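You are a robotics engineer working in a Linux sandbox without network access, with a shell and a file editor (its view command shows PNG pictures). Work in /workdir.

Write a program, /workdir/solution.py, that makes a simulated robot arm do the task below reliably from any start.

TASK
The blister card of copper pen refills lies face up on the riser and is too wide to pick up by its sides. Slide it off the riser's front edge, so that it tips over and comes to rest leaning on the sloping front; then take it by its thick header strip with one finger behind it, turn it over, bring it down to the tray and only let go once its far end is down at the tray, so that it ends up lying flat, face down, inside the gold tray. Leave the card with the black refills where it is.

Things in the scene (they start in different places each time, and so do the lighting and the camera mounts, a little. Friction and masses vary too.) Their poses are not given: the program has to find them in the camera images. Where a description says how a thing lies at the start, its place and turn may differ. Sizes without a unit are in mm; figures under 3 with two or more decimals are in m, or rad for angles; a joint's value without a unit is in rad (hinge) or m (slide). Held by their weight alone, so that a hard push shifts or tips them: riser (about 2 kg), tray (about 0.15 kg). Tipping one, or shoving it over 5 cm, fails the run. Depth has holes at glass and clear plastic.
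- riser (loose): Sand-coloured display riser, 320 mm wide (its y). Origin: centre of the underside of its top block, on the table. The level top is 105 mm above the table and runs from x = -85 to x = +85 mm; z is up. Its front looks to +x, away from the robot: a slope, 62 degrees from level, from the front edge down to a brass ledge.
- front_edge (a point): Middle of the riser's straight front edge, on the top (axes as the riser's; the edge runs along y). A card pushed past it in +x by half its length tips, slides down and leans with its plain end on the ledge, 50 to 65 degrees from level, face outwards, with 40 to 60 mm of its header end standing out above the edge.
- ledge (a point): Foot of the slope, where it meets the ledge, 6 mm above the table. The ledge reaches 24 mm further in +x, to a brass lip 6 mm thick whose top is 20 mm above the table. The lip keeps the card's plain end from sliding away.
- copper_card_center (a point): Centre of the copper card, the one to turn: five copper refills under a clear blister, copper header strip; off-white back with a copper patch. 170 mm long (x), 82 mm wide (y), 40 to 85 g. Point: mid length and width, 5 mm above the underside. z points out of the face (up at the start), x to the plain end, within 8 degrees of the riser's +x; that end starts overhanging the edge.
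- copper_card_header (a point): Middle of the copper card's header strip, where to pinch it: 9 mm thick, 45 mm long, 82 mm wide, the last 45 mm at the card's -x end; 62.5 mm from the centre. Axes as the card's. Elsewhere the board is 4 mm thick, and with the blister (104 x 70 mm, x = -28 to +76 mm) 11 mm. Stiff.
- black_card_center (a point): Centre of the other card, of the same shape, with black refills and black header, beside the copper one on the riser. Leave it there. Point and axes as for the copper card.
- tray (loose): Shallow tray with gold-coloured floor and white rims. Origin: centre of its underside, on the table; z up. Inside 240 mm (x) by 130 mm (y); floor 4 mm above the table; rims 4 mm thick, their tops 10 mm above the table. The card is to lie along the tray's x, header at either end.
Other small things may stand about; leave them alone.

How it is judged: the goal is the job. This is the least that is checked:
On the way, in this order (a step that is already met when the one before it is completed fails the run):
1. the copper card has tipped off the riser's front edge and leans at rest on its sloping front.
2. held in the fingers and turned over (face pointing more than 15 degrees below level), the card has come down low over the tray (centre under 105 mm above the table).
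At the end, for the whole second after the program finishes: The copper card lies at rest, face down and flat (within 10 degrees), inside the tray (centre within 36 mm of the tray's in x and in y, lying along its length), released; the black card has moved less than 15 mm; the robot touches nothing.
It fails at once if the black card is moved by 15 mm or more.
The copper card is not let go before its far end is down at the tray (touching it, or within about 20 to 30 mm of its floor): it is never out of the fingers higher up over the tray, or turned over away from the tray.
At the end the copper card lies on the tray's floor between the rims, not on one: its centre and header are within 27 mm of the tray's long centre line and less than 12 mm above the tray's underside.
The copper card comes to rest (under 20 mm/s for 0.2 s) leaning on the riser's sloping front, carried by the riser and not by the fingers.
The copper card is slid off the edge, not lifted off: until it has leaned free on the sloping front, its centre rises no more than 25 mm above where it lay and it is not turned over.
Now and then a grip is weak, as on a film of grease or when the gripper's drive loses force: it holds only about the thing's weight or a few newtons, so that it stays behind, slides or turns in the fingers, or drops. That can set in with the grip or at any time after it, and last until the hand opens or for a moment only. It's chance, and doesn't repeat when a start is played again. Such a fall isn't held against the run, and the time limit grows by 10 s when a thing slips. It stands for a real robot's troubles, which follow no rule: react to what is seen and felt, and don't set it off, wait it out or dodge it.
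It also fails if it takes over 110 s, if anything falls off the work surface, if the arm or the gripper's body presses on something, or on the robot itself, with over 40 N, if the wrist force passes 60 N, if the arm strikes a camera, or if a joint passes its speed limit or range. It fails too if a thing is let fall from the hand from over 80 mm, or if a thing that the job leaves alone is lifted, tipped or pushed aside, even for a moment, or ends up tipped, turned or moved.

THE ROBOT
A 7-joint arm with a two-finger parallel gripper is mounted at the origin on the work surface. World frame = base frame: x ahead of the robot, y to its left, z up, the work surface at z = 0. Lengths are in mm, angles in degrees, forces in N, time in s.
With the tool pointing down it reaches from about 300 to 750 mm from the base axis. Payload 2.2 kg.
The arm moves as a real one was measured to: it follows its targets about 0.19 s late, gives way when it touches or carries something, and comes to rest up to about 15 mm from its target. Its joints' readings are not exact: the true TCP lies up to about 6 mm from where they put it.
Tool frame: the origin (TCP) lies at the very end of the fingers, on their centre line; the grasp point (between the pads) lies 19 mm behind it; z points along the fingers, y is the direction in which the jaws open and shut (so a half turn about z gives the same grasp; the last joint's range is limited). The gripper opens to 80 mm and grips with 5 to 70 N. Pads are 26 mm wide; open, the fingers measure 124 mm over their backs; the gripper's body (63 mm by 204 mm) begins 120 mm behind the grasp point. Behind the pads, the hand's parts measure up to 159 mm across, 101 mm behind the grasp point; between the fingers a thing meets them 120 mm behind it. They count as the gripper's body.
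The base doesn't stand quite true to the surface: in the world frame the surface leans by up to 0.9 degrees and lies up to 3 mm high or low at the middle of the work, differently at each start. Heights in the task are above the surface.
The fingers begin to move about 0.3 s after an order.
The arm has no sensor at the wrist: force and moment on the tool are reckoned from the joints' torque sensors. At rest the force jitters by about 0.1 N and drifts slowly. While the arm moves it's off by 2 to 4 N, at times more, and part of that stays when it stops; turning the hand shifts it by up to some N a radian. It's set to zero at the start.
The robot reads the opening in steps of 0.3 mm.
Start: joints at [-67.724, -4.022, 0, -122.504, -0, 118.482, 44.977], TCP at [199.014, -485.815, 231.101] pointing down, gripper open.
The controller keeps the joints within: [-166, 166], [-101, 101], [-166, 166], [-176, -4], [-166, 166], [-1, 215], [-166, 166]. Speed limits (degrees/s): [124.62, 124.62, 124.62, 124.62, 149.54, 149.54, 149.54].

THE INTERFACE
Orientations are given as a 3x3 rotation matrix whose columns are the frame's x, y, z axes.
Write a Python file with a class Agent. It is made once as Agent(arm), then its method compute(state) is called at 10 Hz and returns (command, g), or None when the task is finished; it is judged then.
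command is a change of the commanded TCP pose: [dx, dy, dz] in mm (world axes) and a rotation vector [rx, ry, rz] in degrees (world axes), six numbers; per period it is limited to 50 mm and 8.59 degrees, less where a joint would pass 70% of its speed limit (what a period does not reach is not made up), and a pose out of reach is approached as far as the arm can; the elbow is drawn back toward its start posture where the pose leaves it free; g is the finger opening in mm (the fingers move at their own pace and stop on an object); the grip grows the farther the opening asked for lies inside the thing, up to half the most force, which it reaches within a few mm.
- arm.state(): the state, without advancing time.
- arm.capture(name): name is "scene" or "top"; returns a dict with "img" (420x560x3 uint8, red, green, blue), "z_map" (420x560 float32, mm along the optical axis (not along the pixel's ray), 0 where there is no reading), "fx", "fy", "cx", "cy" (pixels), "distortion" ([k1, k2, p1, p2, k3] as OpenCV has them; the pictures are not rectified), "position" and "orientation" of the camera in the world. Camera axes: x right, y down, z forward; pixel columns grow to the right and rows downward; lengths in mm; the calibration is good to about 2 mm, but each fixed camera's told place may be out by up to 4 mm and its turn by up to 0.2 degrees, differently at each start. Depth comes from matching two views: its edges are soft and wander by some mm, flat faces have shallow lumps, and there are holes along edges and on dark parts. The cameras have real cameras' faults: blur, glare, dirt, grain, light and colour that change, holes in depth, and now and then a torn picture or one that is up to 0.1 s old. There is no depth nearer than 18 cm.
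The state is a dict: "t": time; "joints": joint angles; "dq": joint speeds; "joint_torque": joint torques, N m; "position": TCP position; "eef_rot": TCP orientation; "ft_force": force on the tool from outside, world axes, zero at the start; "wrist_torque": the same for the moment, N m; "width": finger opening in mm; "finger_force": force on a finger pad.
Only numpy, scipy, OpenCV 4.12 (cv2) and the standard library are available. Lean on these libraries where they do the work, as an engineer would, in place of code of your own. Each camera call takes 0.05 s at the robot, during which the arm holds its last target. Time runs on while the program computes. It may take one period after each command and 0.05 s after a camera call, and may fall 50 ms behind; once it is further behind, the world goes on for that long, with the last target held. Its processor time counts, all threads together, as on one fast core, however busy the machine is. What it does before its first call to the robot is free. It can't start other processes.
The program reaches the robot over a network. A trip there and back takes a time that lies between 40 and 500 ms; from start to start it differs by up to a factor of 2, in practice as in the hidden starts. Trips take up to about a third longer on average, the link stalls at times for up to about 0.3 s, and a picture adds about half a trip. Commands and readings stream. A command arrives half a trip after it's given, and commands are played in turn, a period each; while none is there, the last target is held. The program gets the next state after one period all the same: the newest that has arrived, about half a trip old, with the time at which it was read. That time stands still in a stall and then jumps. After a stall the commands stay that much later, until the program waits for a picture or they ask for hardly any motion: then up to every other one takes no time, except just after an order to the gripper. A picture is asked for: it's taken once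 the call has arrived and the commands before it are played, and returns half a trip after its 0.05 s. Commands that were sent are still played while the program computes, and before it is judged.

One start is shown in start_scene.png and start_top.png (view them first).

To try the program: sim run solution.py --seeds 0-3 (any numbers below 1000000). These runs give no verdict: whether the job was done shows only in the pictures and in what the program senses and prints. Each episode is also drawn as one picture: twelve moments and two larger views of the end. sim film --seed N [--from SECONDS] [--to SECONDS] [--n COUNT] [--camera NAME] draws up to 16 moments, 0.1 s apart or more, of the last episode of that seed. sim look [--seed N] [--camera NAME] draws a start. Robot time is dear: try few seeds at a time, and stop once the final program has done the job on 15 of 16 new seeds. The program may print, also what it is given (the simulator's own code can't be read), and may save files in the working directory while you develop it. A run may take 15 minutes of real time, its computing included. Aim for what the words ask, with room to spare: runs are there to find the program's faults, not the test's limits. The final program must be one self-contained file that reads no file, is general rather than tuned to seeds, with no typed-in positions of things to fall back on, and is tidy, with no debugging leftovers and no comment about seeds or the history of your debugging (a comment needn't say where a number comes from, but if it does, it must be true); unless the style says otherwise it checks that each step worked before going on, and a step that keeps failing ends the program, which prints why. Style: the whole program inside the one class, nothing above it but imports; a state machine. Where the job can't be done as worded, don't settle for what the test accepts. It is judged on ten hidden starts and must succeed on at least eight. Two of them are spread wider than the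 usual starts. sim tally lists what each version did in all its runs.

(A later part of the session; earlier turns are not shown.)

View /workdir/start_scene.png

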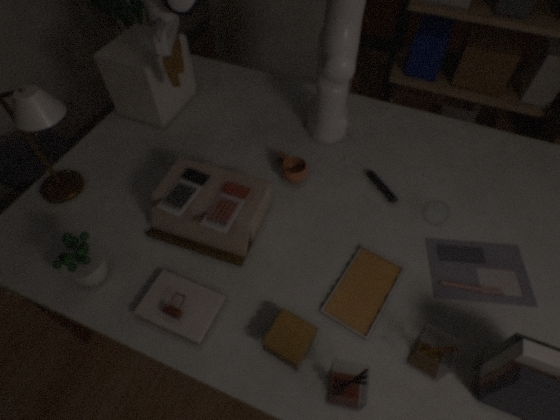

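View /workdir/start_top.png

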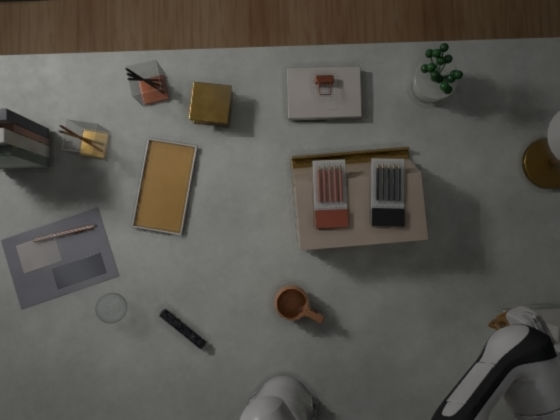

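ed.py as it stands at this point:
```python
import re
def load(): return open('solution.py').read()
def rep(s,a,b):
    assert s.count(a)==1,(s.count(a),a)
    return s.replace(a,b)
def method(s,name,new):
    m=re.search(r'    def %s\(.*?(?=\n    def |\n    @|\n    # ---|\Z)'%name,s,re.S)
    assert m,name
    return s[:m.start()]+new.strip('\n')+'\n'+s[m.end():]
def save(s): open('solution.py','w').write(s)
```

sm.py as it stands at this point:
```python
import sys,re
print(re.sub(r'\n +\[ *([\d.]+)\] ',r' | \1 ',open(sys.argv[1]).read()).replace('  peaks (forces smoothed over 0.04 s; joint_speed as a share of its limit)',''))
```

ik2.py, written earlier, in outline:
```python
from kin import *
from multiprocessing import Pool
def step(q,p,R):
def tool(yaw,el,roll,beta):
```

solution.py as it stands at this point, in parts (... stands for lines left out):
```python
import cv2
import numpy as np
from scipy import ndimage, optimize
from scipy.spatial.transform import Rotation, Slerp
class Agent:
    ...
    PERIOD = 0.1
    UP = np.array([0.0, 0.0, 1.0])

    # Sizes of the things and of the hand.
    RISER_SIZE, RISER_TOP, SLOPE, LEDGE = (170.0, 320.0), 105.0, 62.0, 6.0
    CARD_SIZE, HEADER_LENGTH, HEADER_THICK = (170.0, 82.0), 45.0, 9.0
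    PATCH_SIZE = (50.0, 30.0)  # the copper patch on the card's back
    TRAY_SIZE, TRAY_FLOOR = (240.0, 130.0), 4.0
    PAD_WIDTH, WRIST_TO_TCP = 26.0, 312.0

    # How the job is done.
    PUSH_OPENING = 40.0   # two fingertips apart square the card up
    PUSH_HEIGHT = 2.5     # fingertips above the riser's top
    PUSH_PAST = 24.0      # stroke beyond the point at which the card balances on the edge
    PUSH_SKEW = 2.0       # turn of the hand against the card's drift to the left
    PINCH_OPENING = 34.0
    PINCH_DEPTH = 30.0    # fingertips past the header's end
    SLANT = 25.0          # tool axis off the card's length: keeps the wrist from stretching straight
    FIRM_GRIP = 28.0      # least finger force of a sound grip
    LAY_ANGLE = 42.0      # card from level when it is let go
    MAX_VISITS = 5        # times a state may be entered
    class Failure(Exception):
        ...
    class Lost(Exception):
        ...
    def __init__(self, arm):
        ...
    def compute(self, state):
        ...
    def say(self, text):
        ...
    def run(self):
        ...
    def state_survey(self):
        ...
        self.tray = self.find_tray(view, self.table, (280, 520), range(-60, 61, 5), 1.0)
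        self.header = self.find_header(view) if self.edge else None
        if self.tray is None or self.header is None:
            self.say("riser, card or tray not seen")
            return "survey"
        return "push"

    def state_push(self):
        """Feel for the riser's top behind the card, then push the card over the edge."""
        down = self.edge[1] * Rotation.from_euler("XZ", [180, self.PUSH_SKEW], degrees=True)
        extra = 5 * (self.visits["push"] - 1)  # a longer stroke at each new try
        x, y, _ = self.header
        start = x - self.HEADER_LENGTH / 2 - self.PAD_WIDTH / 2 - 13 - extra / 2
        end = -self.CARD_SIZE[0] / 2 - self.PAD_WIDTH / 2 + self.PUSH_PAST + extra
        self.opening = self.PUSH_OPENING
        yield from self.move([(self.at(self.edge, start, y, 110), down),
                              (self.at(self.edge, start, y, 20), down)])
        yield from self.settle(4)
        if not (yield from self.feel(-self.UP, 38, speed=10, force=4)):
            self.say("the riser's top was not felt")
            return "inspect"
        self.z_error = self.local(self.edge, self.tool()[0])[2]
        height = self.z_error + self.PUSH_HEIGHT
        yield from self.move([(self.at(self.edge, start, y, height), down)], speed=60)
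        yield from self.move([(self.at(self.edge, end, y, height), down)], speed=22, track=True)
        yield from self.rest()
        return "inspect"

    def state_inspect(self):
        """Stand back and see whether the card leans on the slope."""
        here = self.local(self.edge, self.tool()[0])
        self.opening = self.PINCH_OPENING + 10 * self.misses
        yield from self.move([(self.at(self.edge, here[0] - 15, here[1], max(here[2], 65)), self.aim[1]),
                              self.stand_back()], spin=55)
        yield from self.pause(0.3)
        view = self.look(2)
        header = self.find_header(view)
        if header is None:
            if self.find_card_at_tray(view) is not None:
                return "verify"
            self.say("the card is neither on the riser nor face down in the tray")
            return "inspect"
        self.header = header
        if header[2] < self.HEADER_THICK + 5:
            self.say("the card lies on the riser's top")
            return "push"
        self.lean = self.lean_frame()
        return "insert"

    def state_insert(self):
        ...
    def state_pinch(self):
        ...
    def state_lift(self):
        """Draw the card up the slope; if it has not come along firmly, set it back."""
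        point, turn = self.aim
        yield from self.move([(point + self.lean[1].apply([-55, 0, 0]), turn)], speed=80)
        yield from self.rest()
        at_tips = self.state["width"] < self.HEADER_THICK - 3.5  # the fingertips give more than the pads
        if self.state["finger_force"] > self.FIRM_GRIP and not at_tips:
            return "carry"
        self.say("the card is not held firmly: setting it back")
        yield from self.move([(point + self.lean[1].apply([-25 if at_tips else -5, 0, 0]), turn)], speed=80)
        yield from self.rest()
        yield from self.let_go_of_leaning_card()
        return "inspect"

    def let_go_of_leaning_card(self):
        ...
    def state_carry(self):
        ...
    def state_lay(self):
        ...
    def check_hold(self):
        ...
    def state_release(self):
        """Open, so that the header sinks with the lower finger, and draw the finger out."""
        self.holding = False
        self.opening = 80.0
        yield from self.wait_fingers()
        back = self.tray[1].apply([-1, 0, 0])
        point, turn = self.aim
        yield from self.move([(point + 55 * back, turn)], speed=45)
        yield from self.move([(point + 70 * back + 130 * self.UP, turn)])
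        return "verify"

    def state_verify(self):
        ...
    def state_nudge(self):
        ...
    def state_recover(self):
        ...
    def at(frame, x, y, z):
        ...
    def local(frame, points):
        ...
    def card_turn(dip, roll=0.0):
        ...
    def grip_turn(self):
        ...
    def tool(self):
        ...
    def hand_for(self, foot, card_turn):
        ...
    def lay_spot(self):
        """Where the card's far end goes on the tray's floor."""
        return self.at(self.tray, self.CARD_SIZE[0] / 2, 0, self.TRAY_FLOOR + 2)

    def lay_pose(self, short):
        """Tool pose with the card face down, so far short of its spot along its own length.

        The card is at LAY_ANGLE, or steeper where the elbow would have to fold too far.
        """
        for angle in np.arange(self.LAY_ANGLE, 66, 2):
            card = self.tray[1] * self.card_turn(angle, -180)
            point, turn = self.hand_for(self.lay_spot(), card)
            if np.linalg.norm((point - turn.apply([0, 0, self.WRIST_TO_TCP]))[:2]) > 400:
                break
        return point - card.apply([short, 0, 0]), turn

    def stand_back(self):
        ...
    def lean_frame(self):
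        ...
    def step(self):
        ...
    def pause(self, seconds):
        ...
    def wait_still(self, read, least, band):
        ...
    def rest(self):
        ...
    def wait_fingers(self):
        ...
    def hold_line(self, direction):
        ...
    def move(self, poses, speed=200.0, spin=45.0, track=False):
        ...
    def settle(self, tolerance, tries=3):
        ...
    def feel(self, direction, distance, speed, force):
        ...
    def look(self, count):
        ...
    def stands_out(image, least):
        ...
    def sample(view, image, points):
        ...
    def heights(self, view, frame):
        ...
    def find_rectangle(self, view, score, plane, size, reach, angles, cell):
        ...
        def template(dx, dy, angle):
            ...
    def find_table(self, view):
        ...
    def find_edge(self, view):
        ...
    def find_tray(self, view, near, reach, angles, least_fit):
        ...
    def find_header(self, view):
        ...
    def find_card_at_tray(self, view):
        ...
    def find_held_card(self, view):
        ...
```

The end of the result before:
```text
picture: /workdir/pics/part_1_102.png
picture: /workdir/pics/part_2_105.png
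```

```bash
cd /workdir; cat > tip.py <<'E'
import numpy as np
g=9810;k2=170**2/12
def run(d,mu,v=0,h=5,com=0):
    # s: COM past the edge along card, h: COM above underside
    s,ds,th,w=d,v,0.,0.;dt=2e-4
    for i in range(20000):
        # unknowns a=s'', al=th'', N, F (F opposes sliding)
        A=np.array([[1,h,0,1],[0,s,1,0],[0,k2,-s,-h],[0,0,-mu,1.]])
        b=np.array([g*np.sin(th)+s*w*w,g*np.cos(th)-2*ds*w-h*w*w,0,0])
        x=np.linalg.solve(A,b)
        if ds<=0 and x[0]<0:
            A[3]=[1,0,0,0];x=np.linalg.solve(A,b);ds=0
        ds+=x[0]*dt;s+=ds*dt;w+=x[1]*dt;th+=w*dt
        L=85+s+com
        if L*np.sin(th)>=85: return L*np.cos(th)+4*np.sin(th)
    return np.nan
np.set_printoptions(precision=0,suppress=True,linewidth=200)
D=[1,3,6,9,12,15,18,21,24,28];print('foot x at lip height (lip at 76.6); d=',D)
for mu in (.15,.2,.3,.4,.5,.7): print(mu,np.array([run(d,mu,22) for d in D]))
E
python3 tip.py; python3 - <<'E'
import pickle,glob,numpy as np
np.set_printoptions(precision=2,suppress=True,linewidth=250)
for f in sorted(glob.glob('/workdir/d/r_*')):
    d=pickle.load(open(f,'rb'));o,R=d['edge']
    t0=[t for t,s in d['said'] if s.startswith('z_err')][0];t1=[t for t,s in d['said'] if s=='inspect'][0]
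    hx=float([s for t,s in d['said'] if s.startswith('edge')][0].split('hdr [')[1].split()[0])
    L=[(R.inv().apply(l[0]['position']-o)[0],l[0]['finger_force']) for l in d['log'] if t0+1.5<l[0]['t']<t1];L=np.array(L)
    z=np.where(L[:,1]<.01)[0];L=L[z[0]:] if len(z) else L
    c=L[L[:,1]>.03]
    if len(c): print(f[-11:-4],'touch at',round(c[0,0]-(hx-22.5),1),'last',c[-1,0].round(1),'d',round(c[-1,0]-c[0,0]+hx+62.5,1),'end',L[-1,0].round(1),'F',np.median(c[:,1]).round(3),c[-12:,1])
E
```

View /workdir/pics/part_1_102.png

```text
foot x at lip height (lip at 76.6); d= [1, 3, 6, 9, 12, 15, 18, 21, 24, 28]
0.15 [88. 82. 77. 76. 77. 78. 81. 84. 88. 92.]
0.2 [83. 77. 73. 73. 74. 76. 79. 82. 86. 91.]
0.3 [75. 70. 67. 67. 69. 72. 75. 79. 83. 88.]
0.4 [68. 63. 61. 63. 65. 69. 73. 77. 81. 87.]
0.5 [61. 57. 57. 59. 62. 66. 70. 75. 79. 85.]
0.7 [51. 49. 50. 53. 58. 62. 67. 72. 76. 82.]
508_194 touch at -10.2 last -77.4 d 17.8 end -74.5 F 0.143 [0.14 0.14 0.14 0.14 0.14 0.14 0.14 0.13 0.13 0.13 0.18 0.19]
520_242 touch at -8.2 last -76.5 d 16.7 end -76.5 F 0.246 [0.25 0.25 0.25 0.25 0.24 0.24 0.24 0.24 0.24 0.25 0.23 0.21]
526_119 touch at -10.5 last -77.3 d 18.1 end -77.3 F 0.198 [0.2  0.2  0.2  0.2  0.2  0.2  0.19 0.18 0.2  0.2  0.2  0.19]
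534_260 touch at -11.3 last -78.7 d 17.6 end -74.7 F 0.127 [0.13 0.13 0.13 0.13 0.12 0.12 0.12 0.12 0.13 0.09 0.11 0.06]
554_154 touch at -8.7 last -76.5 d 17.3 end -74.6 F 0.123 [0.12 0.12 0.12 0.12 0.12 0.12 0.13 0.12 0.2  0.08 0.1  0.09]
561_181 touch at -12.2 last -79.6 d 17.6 end -74.9 F 0.19 [0.19 0.19 0.19 0.19 0.19 0.19 0.19 0.19 0.19 0.18 0.19 0.16]
_563_79 touch at -8.2 last -75.7 d 17.5 end -75.1 F 0.191 [0.19 0.19 0.18 0.18 0.18 0.18 0.19 0.17 0.23 0.2  0.18 0.17]
576_142 touch at -14.9 last -82.5 d 17.4 end -74.5 F 0.158 [0.16 0.16 0.16 0.16 0.16 0.16 0.16 0.16 0.16 0.15 0.16 0.08]
576_211 touch at -8.9 last -78.9 d 15.1 end -78.9 F 1.522 [1.76 1.87 1.96 2.03 2.11 2.19 2.3  2.45 2.55 2.63 2.66 2.64]
_583_57 touch at -10.1 last -80.1 d 15.0 end -74.4 F 0.112 [0.11 0.11 0.11 0.11 0.11 0.11 0.11 0.11 0.11 0.11 0.12 0.1 ]
595_245 touch at -7.4 last -76.4 d 16.0 end -75.3 F 0.137 [0.13 0.13 0.12 0.15 0.13 0.13 0.14 0.13 0.17 0.11 0.13 0.11]
604_149 touch at -13.0 last -81.1 d 16.9 end -75.1 F 0.1 [0.1  0.1  0.1  0.1  0.1  0.1  0.1  0.1  0.11 0.1  0.06 0.05]
609_147 touch at -11.8 last -76.0 d 20.7 end -75.6 F 0.174 [0.18 0.18 0.18 0.17 0.17 0.17 0.18 0.17 0.18 0.17 0.17 0.14]
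611_117 touch at -18.2 last -82.0 d 21.2 end -75.0 F 0.206 [0.21 0.2  0.2  0.19 0.21 0.19 0.2  0.18 0.22 0.1  0.24 0.12]
_631_80 touch at -15.0 last -83.0 d 17.0 end -74.8 F 0.168 [0.17 0.17 0.16 0.16 0.16 0.17 0.15 0.15 0.16 0.21 0.23 0.15]
640_123 touch at -9.9 last -111.6 d -16.8 end -111.6 F 0.143 [0.14 0.14 0.14 0.14 0.15 0.15 0.15 0.15 0.15 0.14 0.14 0.13]
```

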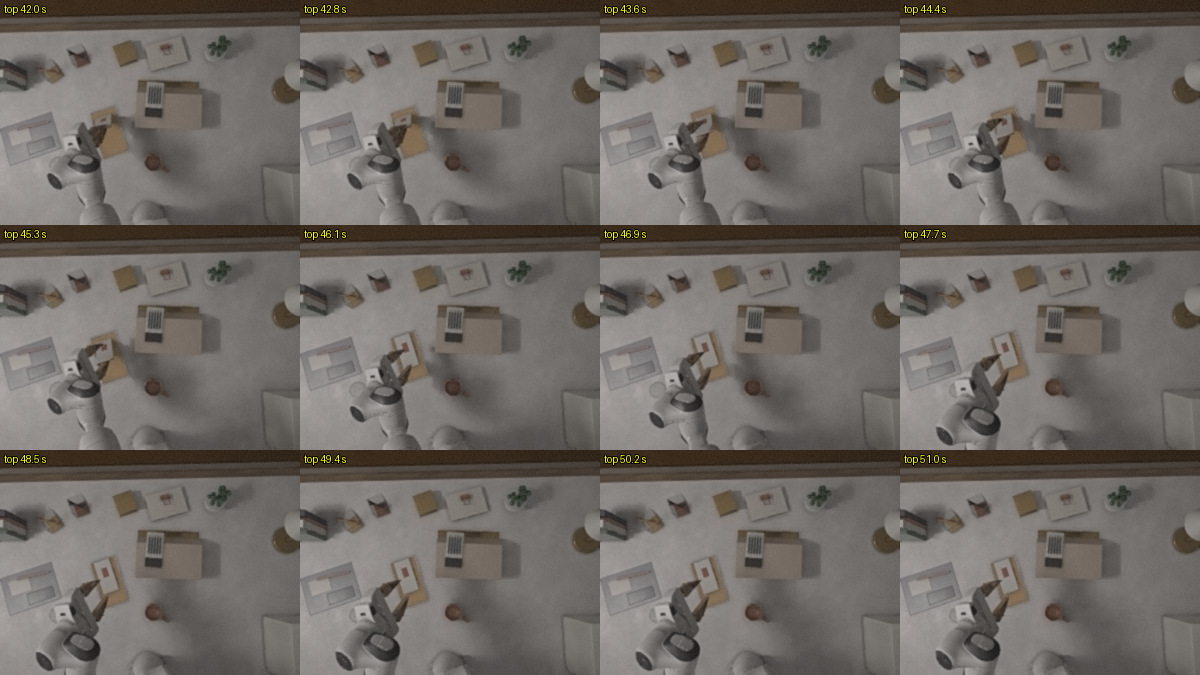

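```bash
cd /workdir; python3 - <<'E'
from ed import *
s=load()
s=method(s,'state_push','''
    def state_push(self):
        """Feel for the riser's top behind the card, then push the card just past its balance."""
        down = self.edge[1] * Rotation.from_euler("XZ", [180, self.PUSH_SKEW], degrees=True)
        tries = self.visits["push"] - 1
        y = self.header[1]
        rear = self.header[0] - self.HEADER_LENGTH / 2
        x = rear - self.PAD_WIDTH - 2 * tries
        self.opening = self.PUSH_OPENING
        yield from self.move([(self.at(self.edge, x, y, 110), down), (self.at(self.edge, x, y, 20), down)])
        yield from self.settle(4)
        if not (yield from self.feel(-self.UP, 38, speed=10, force=4)):
            self.say("the riser's top was not felt")
            return "inspect"
        self.z_error = self.local(self.edge, self.tool()[0])[2]
        height = self.z_error + self.PUSH_HEIGHT
        yield from self.move([(self.at(self.edge, x, y, height), down)], speed=60)

        # The fingers' friction keeps the card level for as long as they push. They must stop
        # soon after the balance point: from farther out the card falls beyond the ledge's lip.
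        stroke = self.PUSH_PAST + 3 * tries - self.CARD_SIZE[0] / 2 - rear
        expected = touch = rear - self.TIP_REACH
        while x < touch + stroke:
            x = min(x + self.PUSH_SPEED * self.PERIOD, touch + stroke)
            self.aim = (self.at(self.edge, x, y, height), down)
            self.hold_line(self.edge[1].apply([1, 0, 0]))
            yield from self.step()
            here = self.local(self.edge, self.tool()[0])[0]
            if self.state["finger_force"] < 0.03 and abs(here - expected) < 8:
                touch = here + 1  # still clear of the card
        yield from self.rest()
        return "inspect"
''')
s=rep(s,"    PUSH_PAST = 24.0      # stroke","    PUSH_SPEED = 20.0\n    PUSH_PAST = 9.0       # stroke")
s=rep(s,"PAD_WIDTH, WRIST_TO_TCP = 26.0, 312.0","PAD_WIDTH, WRIST_TO_TCP = 26.0, 312.0\n    TIP_REACH = 11.0           # from the TCP to the card's end when the fingertips push it")
s=rep(s,'''        if header[2] < self.HEADER_THICK + 5:
            self.say(''','''        if header[2] < self.HEADER_THICK + 5:
            if header[0] > -self.HEADER_LENGTH / 2:
                raise self.Failure("the card has slid beyond the ledge, and no finger fits behind its header")
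            self.say(''')
save(s)
E
cat > fP.py <<'E'
_B=Agent
class Agent(_B):
    PUSH_PAST=@@
    def state_push(s):
        n=len(s._log);hx=s.header[0]
        r=yield from super().state_push()
        L=np.array([(s.local(s.edge,l[0]['position'])[0],l[0]['finger_force']) for l in s._log[n:]][-48:])
        print('hdr',s.header.round(1),'rear',round(hx-22.5,1),' '.join('%.1f:%.2f'%tuple(x) for x in L))
        return r
    def state_insert(s):
        print('LEAN',s.header.round(1)); yield from s.pause(.1); return 'done'
E
for d in 9 4 15; do cat solution.py hook.py fP.py | sed "s/@@/$d/" > devP.py; echo "== $d"; sim run devP.py --seeds 105 | grep -E "hdr|LEAN|giving|top"; done
```

```text
== 9
    hdr [-97.8 -78.1   8.1] rear -120.3 -145.9:2.32 -145.9:2.69 -145.9:3.13 -145.8:3.50 -145.8:3.97 -145.8:4.35 -145.8:4.36 -145.8:4.34 -145.8:4.31 -145.7:3.35 -145.7:2.92 -145.6:2.29 -145.6:1.84 -145.5:1.79 -145.5:1.71 -145.1:0.69 -143.7:0.00 -142.3:0.00 -140.3:0.00 -139.4:0.00 -136.4:0.15 -134.6:0.18 -132.5:0.14 -130.6:0.16 -128.3:0.18 -126.2:0.18 -125.5:0.18 -125.5:0.18 -120.2:0.18 -117.9:0.18 -116.3:0.18 -115.3:0.18 -113.7:0.17 -112.0:0.17 -109.9:0.18 -107.8:0.18 -106.1:0.18 -103.4:0.18 -101.6:0.18 -99.1:0.18 -97.2:0.18 -95.5:0.18 -92.8:0.18 -90.7:0.17 -89.2:0.17 -88.6:0.17 -88.5:0.17 -88.4:0.17
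    LEAN [-12.4 -77.8  38.4]
== 4
    hdr [-97.8 -78.1   8.1] rear -120.3 -146.7:0.00 -146.6:0.00 -146.6:0.00 -146.5:0.00 -146.5:0.00 -146.4:0.00 -146.3:1.41 -146.3:1.35 -146.3:1.41 -146.3:1.89 -146.2:2.16 -146.2:2.57 -146.2:2.63 -146.2:2.61 -146.2:2.59 -146.2:2.58 -146.2:1.94 -146.1:1.86 -146.1:1.83 -146.1:1.80 -145.6:0.32 -144.4:0.00 -142.5:0.00 -140.7:0.00 -138.5:0.00 -136.7:0.03 -136.0:0.09 -136.0:0.09 -130.8:0.15 -128.6:0.17 -127.0:0.17 -125.9:0.18 -124.4:0.16 -122.8:0.16 -120.6:0.18 -118.5:0.18 -116.7:0.18 -114.1:0.18 -112.3:0.18 -109.9:0.18 -107.9:0.18 -105.6:0.18 -103.7:0.18 -101.4:0.17 -99.9:0.17 -99.1:0.17 -99.0:0.17 -98.9:0.16
    LEAN [-10.8 -73.7  30.2]
== 15
    hdr [-97.8 -78.1   8.1] rear -120.3 -146.4:0.00 -146.3:1.41 -146.3:1.40 -146.3:1.48 -146.2:1.90 -146.2:2.36 -146.2:2.65 -146.2:2.63 -146.2:2.61 -146.2:2.59 -146.2:2.49 -146.1:1.92 -146.1:1.84 -146.1:1.81 -146.0:1.33 -145.4:0.07 -144.3:0.00 -142.2:0.00 -140.4:0.00 -138.4:0.00 -136.5:0.17 -134.8:0.18 -133.0:0.13 -131.4:0.15 -131.4:0.15 -131.4:0.15 -124.5:0.18 -122.8:0.17 -122.1:0.18 -120.8:0.16 -119.3:0.13 -117.8:0.16 -115.2:0.17 -113.2:0.18 -110.8:0.18 -109.0:0.18 -106.5:0.18 -104.4:0.18 -103.0:0.18 -100.3:0.18 -98.1:0.18 -95.8:0.18 -93.7:0.18 -92.1:0.18 -90.1:0.17 -89.1:0.17 -88.9:0.17 -88.9:0.17
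    LEAN [-11.  -74.7  31.4]
```

```bash
cd /workdir; python3 - <<'E'
from ed import *
s=load()
s=rep(s,'''            if self.state["finger_force"] < 0.03 and abs(here - expected) < 8:
                touch = here + 1  # still clear of the card
        yield from self.rest()
''','''            if self.state["finger_force"] < 0.03 and here < expected + 10:  # still clear of the card
                touch = np.clip(here + 1, expected - 8, expected + 8)
        yield from self.rest()
        yield from self.move([(self.at(self.edge, x - 18, y, height + 4), down)], speed=60)
''')
s=rep(s,"PUSH_PAST = 9.0 ","PUSH_PAST = 10.0")
s=rep(s,"here[0] - 15, here[1]","here[0] - 20, here[1]")
save(s)
E
cat > fV.py <<'E'
_B=Agent
class Agent(_B):
    def state_push(s):
        n=len(s._log);hx=s.header[0]
        r=yield from super().state_push()
        L=np.array([(s.local(s.edge,l[0]['position'])[0],l[0]['finger_force']) for l in s._log[n:]][-62:]);z=L[(L[:,1]<.03)&(L[:,0]<hx-22)][-1,0]
        s.say('hdr %s touch off %.1f d %.1f'%(s.header.round(1),z+1-hx+22.5,L[:,0].max()-z-1+hx+62.5))
        return r
    def state_insert(s):
        s.say('LEAN %s'%s.header.round(1)); return (yield from super().state_insert())
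    def state_release(s):
        R=s.tray[1].inv()*s.tool()[1]*s.in_hand[1];s.say('card %s tray %s q %s'%(R.as_euler('ZYX',degrees=True).round(),s.tray[0].round(),s.state['joints'].round())); return (yield from super().state_release())
    def state_verify(s):
        r=yield from super().state_verify()
        if s.card: s.say('at %s %.1f'%(s.local(s.tray,s.card[0]).round(),(s.tray[1].inv()*s.card[1]).as_rotvec(degrees=True)[2]))
        return r
E
cat solution.py hook.py fV.py > devV.py; sim run devV.py --seeds 102 > o3.txt;  sim run devV.py --seeds 105 >> o3.txt; python3 sm.py o3.txt
```

```text
seed 102: ran (51.31 s, 0.92 s of it while the program computed)
: {'wrist_N': 5.31, 'joint_speed': 0.35}
  printed: | 0.0 survey | 1.3 push | 13.8 hdr [-91.2 -76.1   9.8] touch off -15.5 d 8.4 | 13.8 inspect | 17.3 insert | 17.3 LEAN [-12.7 -64.3  30.3] | 24.6 pinch | 25.9 lift | 28.5 carry | 34.3 lay | 42.1 the card's far end is down, 5 mm from its spot | 42.1 release | 42.1 card [ -2.  64. 179.] tray [426. 197.  -3.] q [  27.   -8.    9. -149.  -60.  142.   30.] | 46.9 verify | 49.7 the card is 3 mm clear of the rims | 49.7 at [32.  2. 15.] 0.5 | 49.7 done: the card lies face down in the tray
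    /workdir/d/r_607_114.pkl
seed 102 drawn, picture: /workdir/pics/film_37_102.png
1 run
seed 105: ran (56.22 s, 0.81 s of it while the program computed)
: {'wrist_N': 7.55, 'joint_speed': 0.51}
  printed: | 0.0 survey | 1.3 push | 14.9 hdr [-97.8 -78.1   8.1] touch off -15.9 d 8.3 | 14.9 inspect | 18.5 insert | 18.5 LEAN [-12.  -75.5  35.6] | 25.8 pinch | 27.4 the grip is weak: taking hold again | 28.8 pinch | 30.1 lift | 32.8 carry | 39.5 lay | 47.9 the card's far end is down, 4 mm from its spot | 47.9 release | 47.9 card [   1.   40. -179.] tray [452. 328.   3.] q [  63.   11.   -6. -136.  -69.  124.   76.] | 52.6 verify | 54.7 the card is 21 mm clear of the rims | 54.7 at [ 3. -0. 15.] 1.6 | 54.7 done: the card lies face down in the tray
    /workdir/d/r_542_98.pkl
seed 105 drawn, picture: /workdir/pics/film_38_105.png
1 run
```

```bash
cd /workdir; cat > ik3.py <<'E'
from ik2 import *
from solution import Agent
from scipy.spatial.transform import Rotation
def case(a):
    seed,thr=a;r=np.random.default_rng(seed)
    while 1:
        tx,ty,yaw=r.uniform(340,560),r.uniform(140,400),r.uniform(-28,28)
        if 420<np.hypot(tx,ty)<600:break
    A=Agent(None);Z=lambda y:Rotation.from_euler('z',y,degrees=True)
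    A.tray=(np.array([tx,ty,0]),Z(yaw));A.edge=(np.array([580,-150,105.]),Z(0));A.header=np.array([0,0,0.]);t=A.grip_turn().inv();A.in_hand=(t.apply([140,-7,0]),t)
    for al in np.arange(42,62,2):
        card=A.tray[1]*A.card_turn(al,-180);p,R=A.hand_for(A.lay_spot(),card);w=p-R.apply([0,0,312])
        if np.hypot(*w[:2])>thr:break
    clear=A.at(A.edge,45,0,45);m=(clear+A.lay_spot())/2;m[2]=150;back=A.tray[1].apply([-1,0,0])
    ps=[A.hand_for(clear,A.card_turn(62)),A.hand_for(m,A.card_turn(82,-90)),A.hand_for(A.at(A.tray,35,0,105),A.tray[1]*A.card_turn(62,-180)),(p-card.apply([62,0,0]),R),(p,R),(p+55*back,R),(p+70*back+[0,0,130],R)]
    q=np.array([-30,0,0,-125,50,130,55.]);Q=[]
    for i in range(10):q=step(q,ps[0][0],ps[0][1].as_matrix())
    for a,b in zip(ps,ps[1:]):
        for s in np.linspace(0,1,15):
            q=step(q,a[0]*(1-s)+b[0]*s,(Rotation.from_rotvec((b[1]*a[1].inv()).as_rotvec()*s)*a[1]).as_matrix());Q.append(q)
    Q=np.array(Q);return [tx,ty,yaw,al,np.hypot(*w[:2]),Q[59,3],Q[:,3].min(),Q[:,4].min(),Q[:,5].max(),Q[:,1].min()]
if __name__=='__main__':
  with Pool(4) as p:
    for thr in (400,350,320):
        o=np.array(p.map(case,[(s,thr) for s in range(80)]));print(thr,'mean angle',o[:,3].mean(),(o[:,3]>50).sum());print(o[np.argsort(o[:,6])[:8]])
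E
OMP_NUM_THREADS=1 python3 ik3.py
```

```text
400 mean angle 45.425 15
[[ 398.  160.   25.   60.  318. -164. -176.  -64.  162.  -56.]
 [ 390.  218.   21.   60.  368. -156. -166.  -62.  146.  -43.]
 [ 387.  180.    9.   60.  372. -156. -164.  -57.  140.  -41.]
 [ 380.  244.   22.   60.  379. -155. -163.  -61.  144.  -40.]
 [ 398.  218.   18.   60.  383. -154. -163.  -61.  143.  -39.]
 [ 500.  144.   27.   60.  386. -149. -162.  -84.  163.  -36.]
 [ 447.  205.   12.   56.  401. -150. -159.  -70.  141.  -33.]
 [ 414.  259.   24.   60.  405. -149. -159.  -65.  145.  -34.]]
350 mean angle 43.3 6
[[ 398.  160.   25.   60.  318. -164. -176.  -64.  162.  -56.]
 [ 398.  218.   18.   54.  352. -158. -168.  -72.  145.  -44.]
 [ 390.  218.   21.   58.  357. -158. -167.  -66.  147.  -45.]
 [ 387.  180.    9.   56.  354. -159. -167.  -63.  141.  -44.]
 [ 414.  259.   24.   50.  353. -155. -167.  -86.  150.  -41.]
 [ 380.  244.   22.   56.  358. -157. -167.  -68.  145.  -43.]
 [ 447.  205.   12.   46.  356. -155. -166.  -87.  143.  -38.]
 [ 500.  144.   27.   56.  361. -150. -166.  -99.  169.  -39.]]
320 mean angle 42.7 2
[[ 398.  160.   25.   60.  318. -164. -176.  -64.  162.  -56.]
 [ 380.  244.   22.   48.  322. -162. -172.  -83.  149.  -48.]
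 [ 390.  218.   21.   52.  327. -161. -172.  -78.  151.  -50.]
 [ 387.  180.    9.   48.  321. -163. -172.  -75.  141.  -48.]
 [ 398.  218.   18.   48.  325. -161. -172.  -83.  147.  -47.]
 [ 414.  259.   24.   44.  326. -158. -171.  -96.  152.  -44.]
 [ 500.  144.   27.   50.  325. -153. -170. -119.  176.  -43.]
 [ 447.  205.   12.   42.  340. -157. -168.  -93.  143.  -38.]]
```

```bash
cd /workdir; python3 - <<'E'
from ed import *
s=load()
s=rep(s,"np.arange(self.LAY_ANGLE, 66, 2)","np.arange(self.LAY_ANGLE, 57, 2)")
s=rep(s,"[:2]) > 400:","[:2]) > 355:")
s=rep(s,"self.CARD_SIZE[0] / 2, 0, self.TRAY_FLOOR + 2)","self.CARD_SIZE[0] / 2 - 4, 0, self.TRAY_FLOOR + 2)")
s=rep(s,'''        back = self.tray[1].apply([-1, 0, 0])
        point, turn = self.aim
        yield from self.move([(point + 55 * back, turn)], speed=45)
        yield from self.move([(point + 70 * back + 130 * self.UP, turn)])
''','''        point, turn = self.aim
        yield from self.move([(point + self.tray[1].apply([-55, 0, 0]), turn)], speed=45)
        yield from self.move([(point + self.tray[1].apply([-60, 0, 50]), turn),
                              (point + self.tray[1].apply([-60, 40, 130]), turn)])
''')
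save(s)
E
cat solution.py hook.py fV.py > devV.py; sim run devV.py --seeds 102 > o3.txt; python3 sm.py o3.txt; sim run solution.py --seeds 200-207 > o4.txt; python3 sm.py o4.txt
```

```text
seed 102: ran (53.83 s, 1.02 s of it while the program computed)
: {'wrist_N': 5.54, 'joint_speed': 0.35}
  printed: | 0.0 survey | 1.3 push | 13.3 hdr [-91.2 -76.1   9.8] touch off -15.8 d 8.2 | 13.3 inspect | 17.0 insert | 17.0 LEAN [-12.6 -64.3  30.3] | 24.3 pinch | 25.6 lift | 28.5 carry | 35.9 lay | 44.3 the card's far end is down, 2 mm from its spot | 44.3 release | 44.3 card [ -0.  56. 180.] tray [426. 197.  -3.] q [  28.  -11.    9. -157.  -76.  145.   49.] | 49.2 verify | 52.2 the card is 20 mm clear of the rims | 52.2 at [ 5. -3. 15.] 0.8 | 52.2 done: the card lies face down in the tray
    /workdir/d/r_607_114.pkl
seed 102 drawn, picture: /workdir/pics/film_39_102.png
1 run

seed 200: ran (52.61 s, 0.6 s of it while the program computed)
: {'wrist_N': 5.19, 'joint_speed': 0.46}
  printed: | 0.0 survey | 1.1 push | 14.6 inspect | 18.1 insert | 25.4 pinch | 26.7 lift | 29.1 carry | 36.6 lay | 44.8 the card's far end is down, 3 mm from its spot | 44.8 release | 49.5 verify | 51.1 the card is 21 mm clear of the rims | 51.1 done: the card lies face down in the tray
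seed 201: ran (52.58 s, 0.54 s of it while the program computed)
: {'wrist_N': 9.63, 'joint_speed': 0.47}
  printed: | 0.0 survey | 1.1 push | 14.5 inspect | 18.0 insert | 25.3 pinch | 26.6 lift | 29.2 carry | 37.1 lay | 44.5 the card's far end is down, 3 mm from its spot | 44.5 release | 49.3 verify | 51.1 the card is 15 mm clear of the rims | 51.1 done: the card lies face down in the tray
seed 202: ran (50.61 s, 0.78 s of it while the program computed)
: {'wrist_N': 10.53, 'joint_speed': 0.46}
  printed: | 0.0 survey | 1.2 push | 14.8 inspect | 18.3 insert | 25.0 pinch | 26.3 lift | 28.8 carry | 35.8 lay | 42.7 the card's far end is down, 3 mm from its spot | 42.7 release | 47.5 verify | 49.1 the card is 21 mm clear of the rims | 49.1 done: the card lies face down in the tray
seed 203: ran (55.48 s, 0.61 s of it while the program computed)
: {'wrist_N': 9.74, 'joint_speed': 0.61}
  printed: | 0.0 survey | 1.2 push | 16.4 inspect | 20.0 insert | 29.1 pinch | 30.5 lift | 33.5 carry | 39.0 lay | 46.7 the card's far end is down, 3 mm from its spot | 46.7 release | 51.5 verify | 54.0 the card is 22 mm clear of the rims | 54.0 done: the card lies face down in the tray
seed 204: ran (51.63 s, 0.61 s of it while the program computed)
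: {'wrist_N': 8.56, 'joint_speed': 0.51}
  printed: | 0.0 survey | 1.2 push | 15.1 inspect | 18.7 insert | 26.2 pinch | 27.4 lift | 30.3 carry | 35.7 lay | 43.8 the card's far end is down, 3 mm from its spot | 43.8 release | 48.5 verify | 50.1 the card is 15 mm clear of the rims | 50.1 done: the card lies face down in the tray
seed 205: ran (54.26 s, 0.68 s of it while the program computed)
: {'wrist_N': 8.67, 'joint_speed': 0.62}
  printed: | 0.0 survey | 1.4 push | 15.3 inspect | 19.0 insert | 26.2 pinch | 27.7 lift | 31.0 carry | 36.7 lay | 45.3 the card's far end is down, 3 mm from its spot | 45.3 release | 50.1 verify | 52.7 the card is 20 mm clear of the rims | 52.7 done: the card lies face down in the tray
seed 206: ran (52.58 s, 0.78 s of it while the program computed)
: {'wrist_N': 9.66, 'joint_speed': 0.62}
  printed: | 0.0 survey | 1.2 push | 14.7 inspect | 18.2 insert | 26.0 pinch | 27.2 lift | 29.8 carry | 36.1 lay | 44.0 the card's far end is down, 10 mm from its spot | 44.0 release | 48.8 verify | 51.0 the card is 22 mm clear of the rims | 51.0 done: the card lies face down in the tray
seed 207: ran (57.63 s, 0.67 s of it while the program computed)
: {'wrist_N': 7.8, 'joint_speed': 0.39}
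  printed: | 0.0 survey | 1.7 push | 15.7 inspect | 19.6 insert | 27.1 pinch | 28.5 lift | 31.7 carry | 38.3 lay | 48.8 the card's far end is down, 6 mm from its spot | 48.8 release | 53.8 verify | 56.0 the card is 21 mm clear of the rims | 56.0 done: the card lies face down in the tray
seed 200 drawn, picture: /workdir/pics/film_47_200.png
seed 201 drawn, picture: /workdir/pics/film_47_201.png
seed 202 drawn, picture: /workdir/pics/film_47_202.png
seed 203 drawn, picture: /workdir/pics/film_47_203.png
seed 204 drawn, picture: /workdir/pics/film_47_204.png
seed 205 drawn, picture: /workdir/pics/film_47_205.png
seed 206 drawn, picture: /workdir/pics/film_47_206.png
seed 207 drawn, picture: /workdir/pics/film_47_207.png
8 run
```

```bash
cd /workdir; sim run solution.py --seeds 208-215 > o5.txt; python3 sm.py o5.txt; python3 - <<'E'
import cv2,glob,numpy as np
ims=[]
for s in range(200,216):
    im=cv2.imread(glob.glob('/workdir/pics/film_*_%d.png'%s)[0])[675+100:675+340,70:520].copy();cv2.putText(im,str(s),(5,20),0,.7,(0,255,255),2);ims.append(im)
cv2.imwrite('/workdir/pics/ends.png',np.vstack([np.hstack(ims[i:i+4]) for i in range(0,16,4)]))
E
sim tally
```

View /workdir/pics/ends.png

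```text
seed 208: ran (53.35 s, 0.79 s of it while the program computed)
: {'wrist_N': 8.35, 'joint_speed': 0.61}
  printed: | 0.0 survey | 1.7 push | 14.6 inspect | 18.6 insert | 26.1 pinch | 27.4 lift | 29.8 carry | 35.5 lay | 44.3 the card's far end is down, 4 mm from its spot | 44.3 release | 49.1 verify | 51.8 the card is 18 mm clear of the rims | 51.8 done: the card lies face down in the tray
seed 209: ran (47.47 s, 0.75 s of it while the program computed)
: {'wrist_N': 7.99, 'joint_speed': 0.66}
  printed: | 0.0 survey | 1.1 push | 12.8 inspect | 16.4 insert | 22.9 pinch | 24.1 lift | 26.6 carry | 32.3 lay | 39.7 the card's far end is down, 6 mm from its spot | 39.7 release | 44.4 verify | 46.0 the card is 20 mm clear of the rims | 46.0 done: the card lies face down in the tray
seed 210: ran (50.47 s, 0.72 s of it while the program computed)
: {'wrist_N': 8.88, 'joint_speed': 0.6}
  printed: | 0.0 survey | 1.4 push | 14.1 inspect | 17.6 insert | 24.8 pinch | 26.0 lift | 28.2 carry | 33.7 lay | 41.8 the card's far end is down, 7 mm from its spot | 41.8 release | 46.5 verify | 48.9 the card is 21 mm clear of the rims | 48.9 done: the card lies face down in the tray
seed 211: ran (53.23 s, 0.81 s of it while the program computed)
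: {'wrist_N': 8.56, 'joint_speed': 0.6}
  printed: | 0.0 survey | 1.1 push | 15.7 inspect | 19.0 insert | 26.5 pinch | 27.8 lift | 30.7 carry | 36.4 lay | 44.5 the card's far end is down, 12 mm from its spot | 44.5 release | 49.3 verify | 51.6 the card is 22 mm clear of the rims | 51.6 done: the card lies face down in the tray
seed 212: ran (52.63 s, 0.6 s of it while the program computed)
: {'wrist_N': 8.41, 'joint_speed': 0.58}
  printed: | 0.0 survey | 1.6 push | 14.4 inspect | 18.4 insert | 25.7 pinch | 27.1 lift | 29.2 carry | 34.7 lay | 43.1 the card's far end is down, 3 mm from its spot | 43.1 release | 48.0 verify | 51.1 the card is 23 mm clear of the rims | 51.1 done: the card lies face down in the tray
seed 213: ran (50.75 s, 0.67 s of it while the program computed)
: {'wrist_N': 5.34, 'joint_speed': 0.5}
  printed: | 0.0 survey | 1.1 push | 14.4 inspect | 17.8 insert | 25.5 pinch | 26.7 lift | 28.9 carry | 34.5 lay | 42.1 the card's far end is down, 4 mm from its spot | 42.1 release | 47.0 verify | 49.2 the card is 18 mm clear of the rims | 49.2 done: the card lies face down in the tray
seed 214: ran (50.5 s, 0.71 s of it while the program computed)
: {'wrist_N': 9.73, 'joint_speed': 0.49}
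  printed: | 0.0 survey | 1.1 push | 13.2 inspect | 16.6 insert | 23.9 pinch | 25.1 lift | 27.2 carry | 34.5 lay | 42.6 the card's far end is down, 6 mm from its spot | 42.6 release | 47.3 verify | 49.0 the card is 19 mm clear of the rims | 49.0 done: the card lies face down in the tray
seed 215: ran (57.25 s, 0.7 s of it while the program computed)
: {'wrist_N': 11.47, 'joint_speed': 0.62}
  printed: | 0.0 survey | 1.8 push | 16.7 inspect | 20.7 insert | 28.6 pinch | 30.0 lift | 33.0 carry | 39.2 lay | 48.6 the card's far end is down, 3 mm from its spot | 48.6 release | 53.5 verify | 55.7 the card is 20 mm clear of the rims | 55.7 done: the card lies face down in the tray
seed 208 drawn, picture: /workdir/pics/film_55_208.png
seed 209 drawn, picture: /workdir/pics/film_55_209.png
seed 210 drawn, picture: /workdir/pics/film_55_210.png
seed 211 drawn, picture: /workdir/pics/film_55_211.png
seed 212 drawn, picture: /workdir/pics/film_55_212.png
seed 213 drawn, picture: /workdir/pics/film_55_213.png
seed 214 drawn, picture: /workdir/pics/film_55_214.png
seed 215 drawn, picture: /workdir/pics/film_55_215.png
8 run

versions 1-4: 19 runs
version 5, devA.py: 1 runs, on seeds 10; peak wrist force 8 N, highest fall 7 mm, largest shift of a thing to be left alone 0 mm
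version 6, devB.py: 1 runs, on seeds 11; peak wrist force 9 N, highest fall 10 mm, largest shift of a thing to be left alone 0 mm
version 7, devC.py: 1 runs, on seeds 12; peak wrist force 7 N, highest fall 6 mm, largest shift of a thing to be left alone 0 mm
version 8, devD.py: 1 runs, on seeds 13; peak wrist force 8 N, highest fall 10 mm, largest shift of a thing to be left alone 0 mm
version 9, devB.py: 2 runs, on seeds 14-15; peak wrist force 9 N, highest fall 26 mm, largest shift of a thing to be left alone 0 mm
version 10, solution.py: 8 runs, on seeds 100-107; peak wrist force 11 N, highest fall 19 mm, largest shift of a thing to be left alone 0 mm
version 11, devP.py: 1 runs, on seeds 105; peak wrist force 9 N, highest fall 5 mm, largest shift of a thing to be left alone 0 mm
version 12, devP.py: 1 runs, on seeds 105; peak wrist force 6 N, highest fall 8 mm, largest shift of a thing to be left alone 0 mm
version 13, devP.py: 1 runs, on seeds 105; peak wrist force 6 N, highest fall 7 mm, largest shift of a thing to be left alone 0 mm
version 14, devV.py: 2 runs, on seeds 102,105; peak wrist force 8 N, highest fall 18 mm, largest shift of a thing to be left alone 0 mm
version 15, devV.py: 1 runs, on seeds 102; peak wrist force 6 N, highest fall 14 mm, largest shift of a thing to be left alone 0 mm
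version 16, solution.py as it stands: 16 runs, on seeds 200-215; peak wrist force 12 N, highest fall 11 mm, largest shift of a thing to be left alone 0 mm
```

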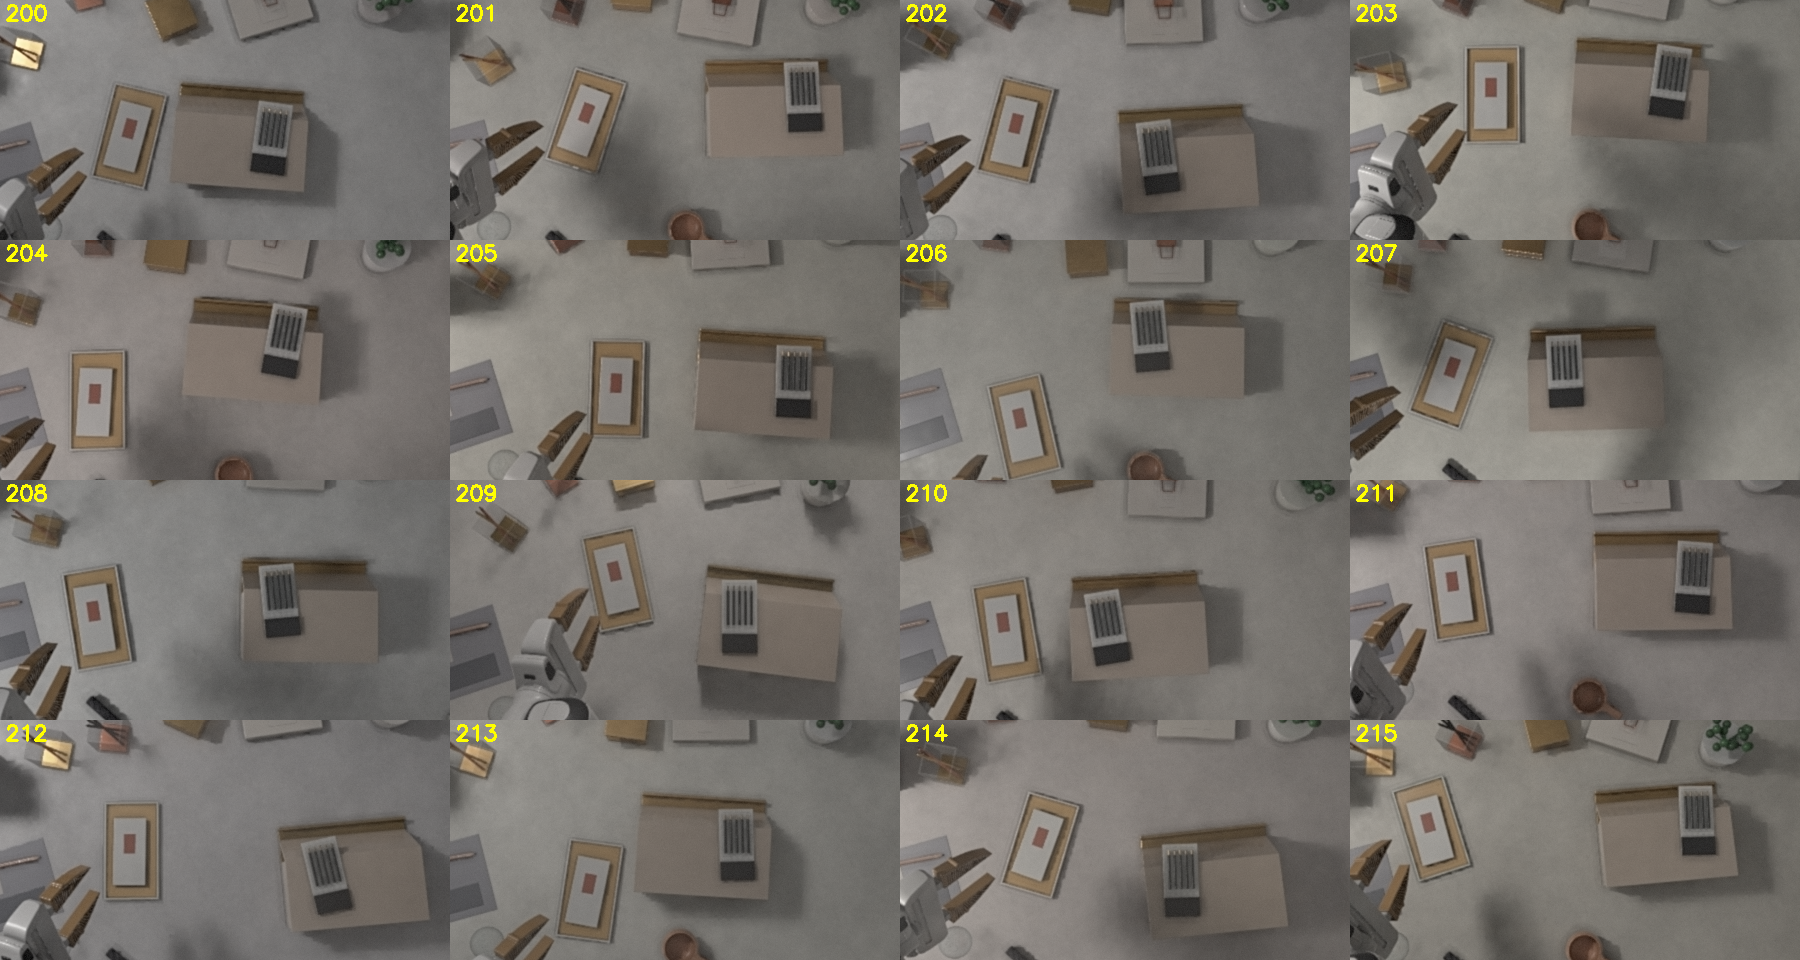

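```bash
cd /workdir; grep -n -i -E "seed|debug|pickle|open\(|print\(" solution.py; grep -n -E "^[a-zA-Z]" solution.py; sed -n 335,395p solution.py; sim tally | tail -1
```

```text
74:        print(f"[{self.state['t']:5.1f}] {text}")
1:import cv2
2:import numpy as np
3:from scipy import ndimage, optimize
4:from scipy.spatial.transform import Rotation, Slerp
7:class Agent:
    def card_turn(dip, roll=0.0):
        """Card axes with the plain end dipped below level, rolled about the card's length."""
        return Rotation.from_euler("YX", [dip, roll], degrees=True)

    def grip_turn(self):
        """Tool axes in the card's frame for the pinch."""
        c, s = np.cos(np.radians(self.SLANT)), np.sin(np.radians(self.SLANT))
        return Rotation.from_matrix([[s, 0, c], [-c, 0, s], [0, -1, 0]])

    def tool(self):
        return np.array(self.state["position"]), Rotation.from_matrix(self.state["eef_rot"])

    def hand_for(self, foot, card_turn):
        """Tool pose that puts the held card's far end at foot, with the given card axes."""
        turn = card_turn * self.in_hand[1].inv()
        return foot - turn.apply(self.in_hand[0]), turn

    def lay_spot(self):
        """Where the card's far end goes on the tray's floor."""
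        return self.at(self.tray, self.CARD_SIZE[0] / 2 - 4, 0, self.TRAY_FLOOR + 2)

    def lay_pose(self, short):
        """Tool pose with the card face down, so far short of its spot along its own length.

        The card is at LAY_ANGLE, or steeper where the elbow would have to fold too far.
        """
        for angle in np.arange(self.LAY_ANGLE, 57, 2):
            card = self.tray[1] * self.card_turn(angle, -180)
            point, turn = self.hand_for(self.lay_spot(), card)
            if np.linalg.norm((point - turn.apply([0, 0, self.WRIST_TO_TCP]))[:2]) > 355:
                break
        return point - card.apply([short, 0, 0]), turn

    def stand_back(self):
        """Tool pose, ready for the pinch, from which the hand hides neither riser nor tray."""
        return (self.at(self.edge, -85, self.header[1] - 30, 95),
                self.edge[1] * self.card_turn(56) * self.grip_turn())

    def lean_frame(self):
        """Frame at the middle of the leaning card's upper end, with the card's axes."""
        seen = 18.0  # from above, the middle of the copper shows this far from the card's end
        dips = np.radians(np.arange(45, self.SLOPE + 1))
        standing_out = self.CARD_SIZE[0] - (self.RISER_TOP - self.LEDGE) / np.sin(dips)
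        heights = (standing_out - seen) * np.sin(dips) + self.HEADER_THICK * np.cos(dips)
        turn = self.card_turn(np.degrees(np.interp(self.header[2], heights, dips)))
        end = self.header - turn.apply([seen, 0, self.HEADER_THICK / 2])
        return self.at(self.edge, *end), self.edge[1] * turn

    # ------------------------------------------------------------------- motion

    def step(self):
        """One period: command the aimed pose plus the trim that cancels the arm's offset."""
        if self.holding and self.state["width"] < 2.5 and self.state["finger_force"] < 0.3:
            raise self.Lost
        point, turn = self.aim[0] + self.trim[0], self.trim[1] * self.aim[1]
        command = np.r_[point - self.sent[0], (turn * self.sent[1].inv()).as_rotvec(degrees=True)]
        self.sent = (point, turn)
        yield command, self.opening

    def pause(self, seconds):
        for _ in range(int(np.ceil(seconds / self.PERIOD))):
version 16, solution.py as it stands: 16 runs, on seeds 200-215; peak wrist force 12 N, highest fall 11 mm, largest shift of a thing to be left alone 0 mm
```

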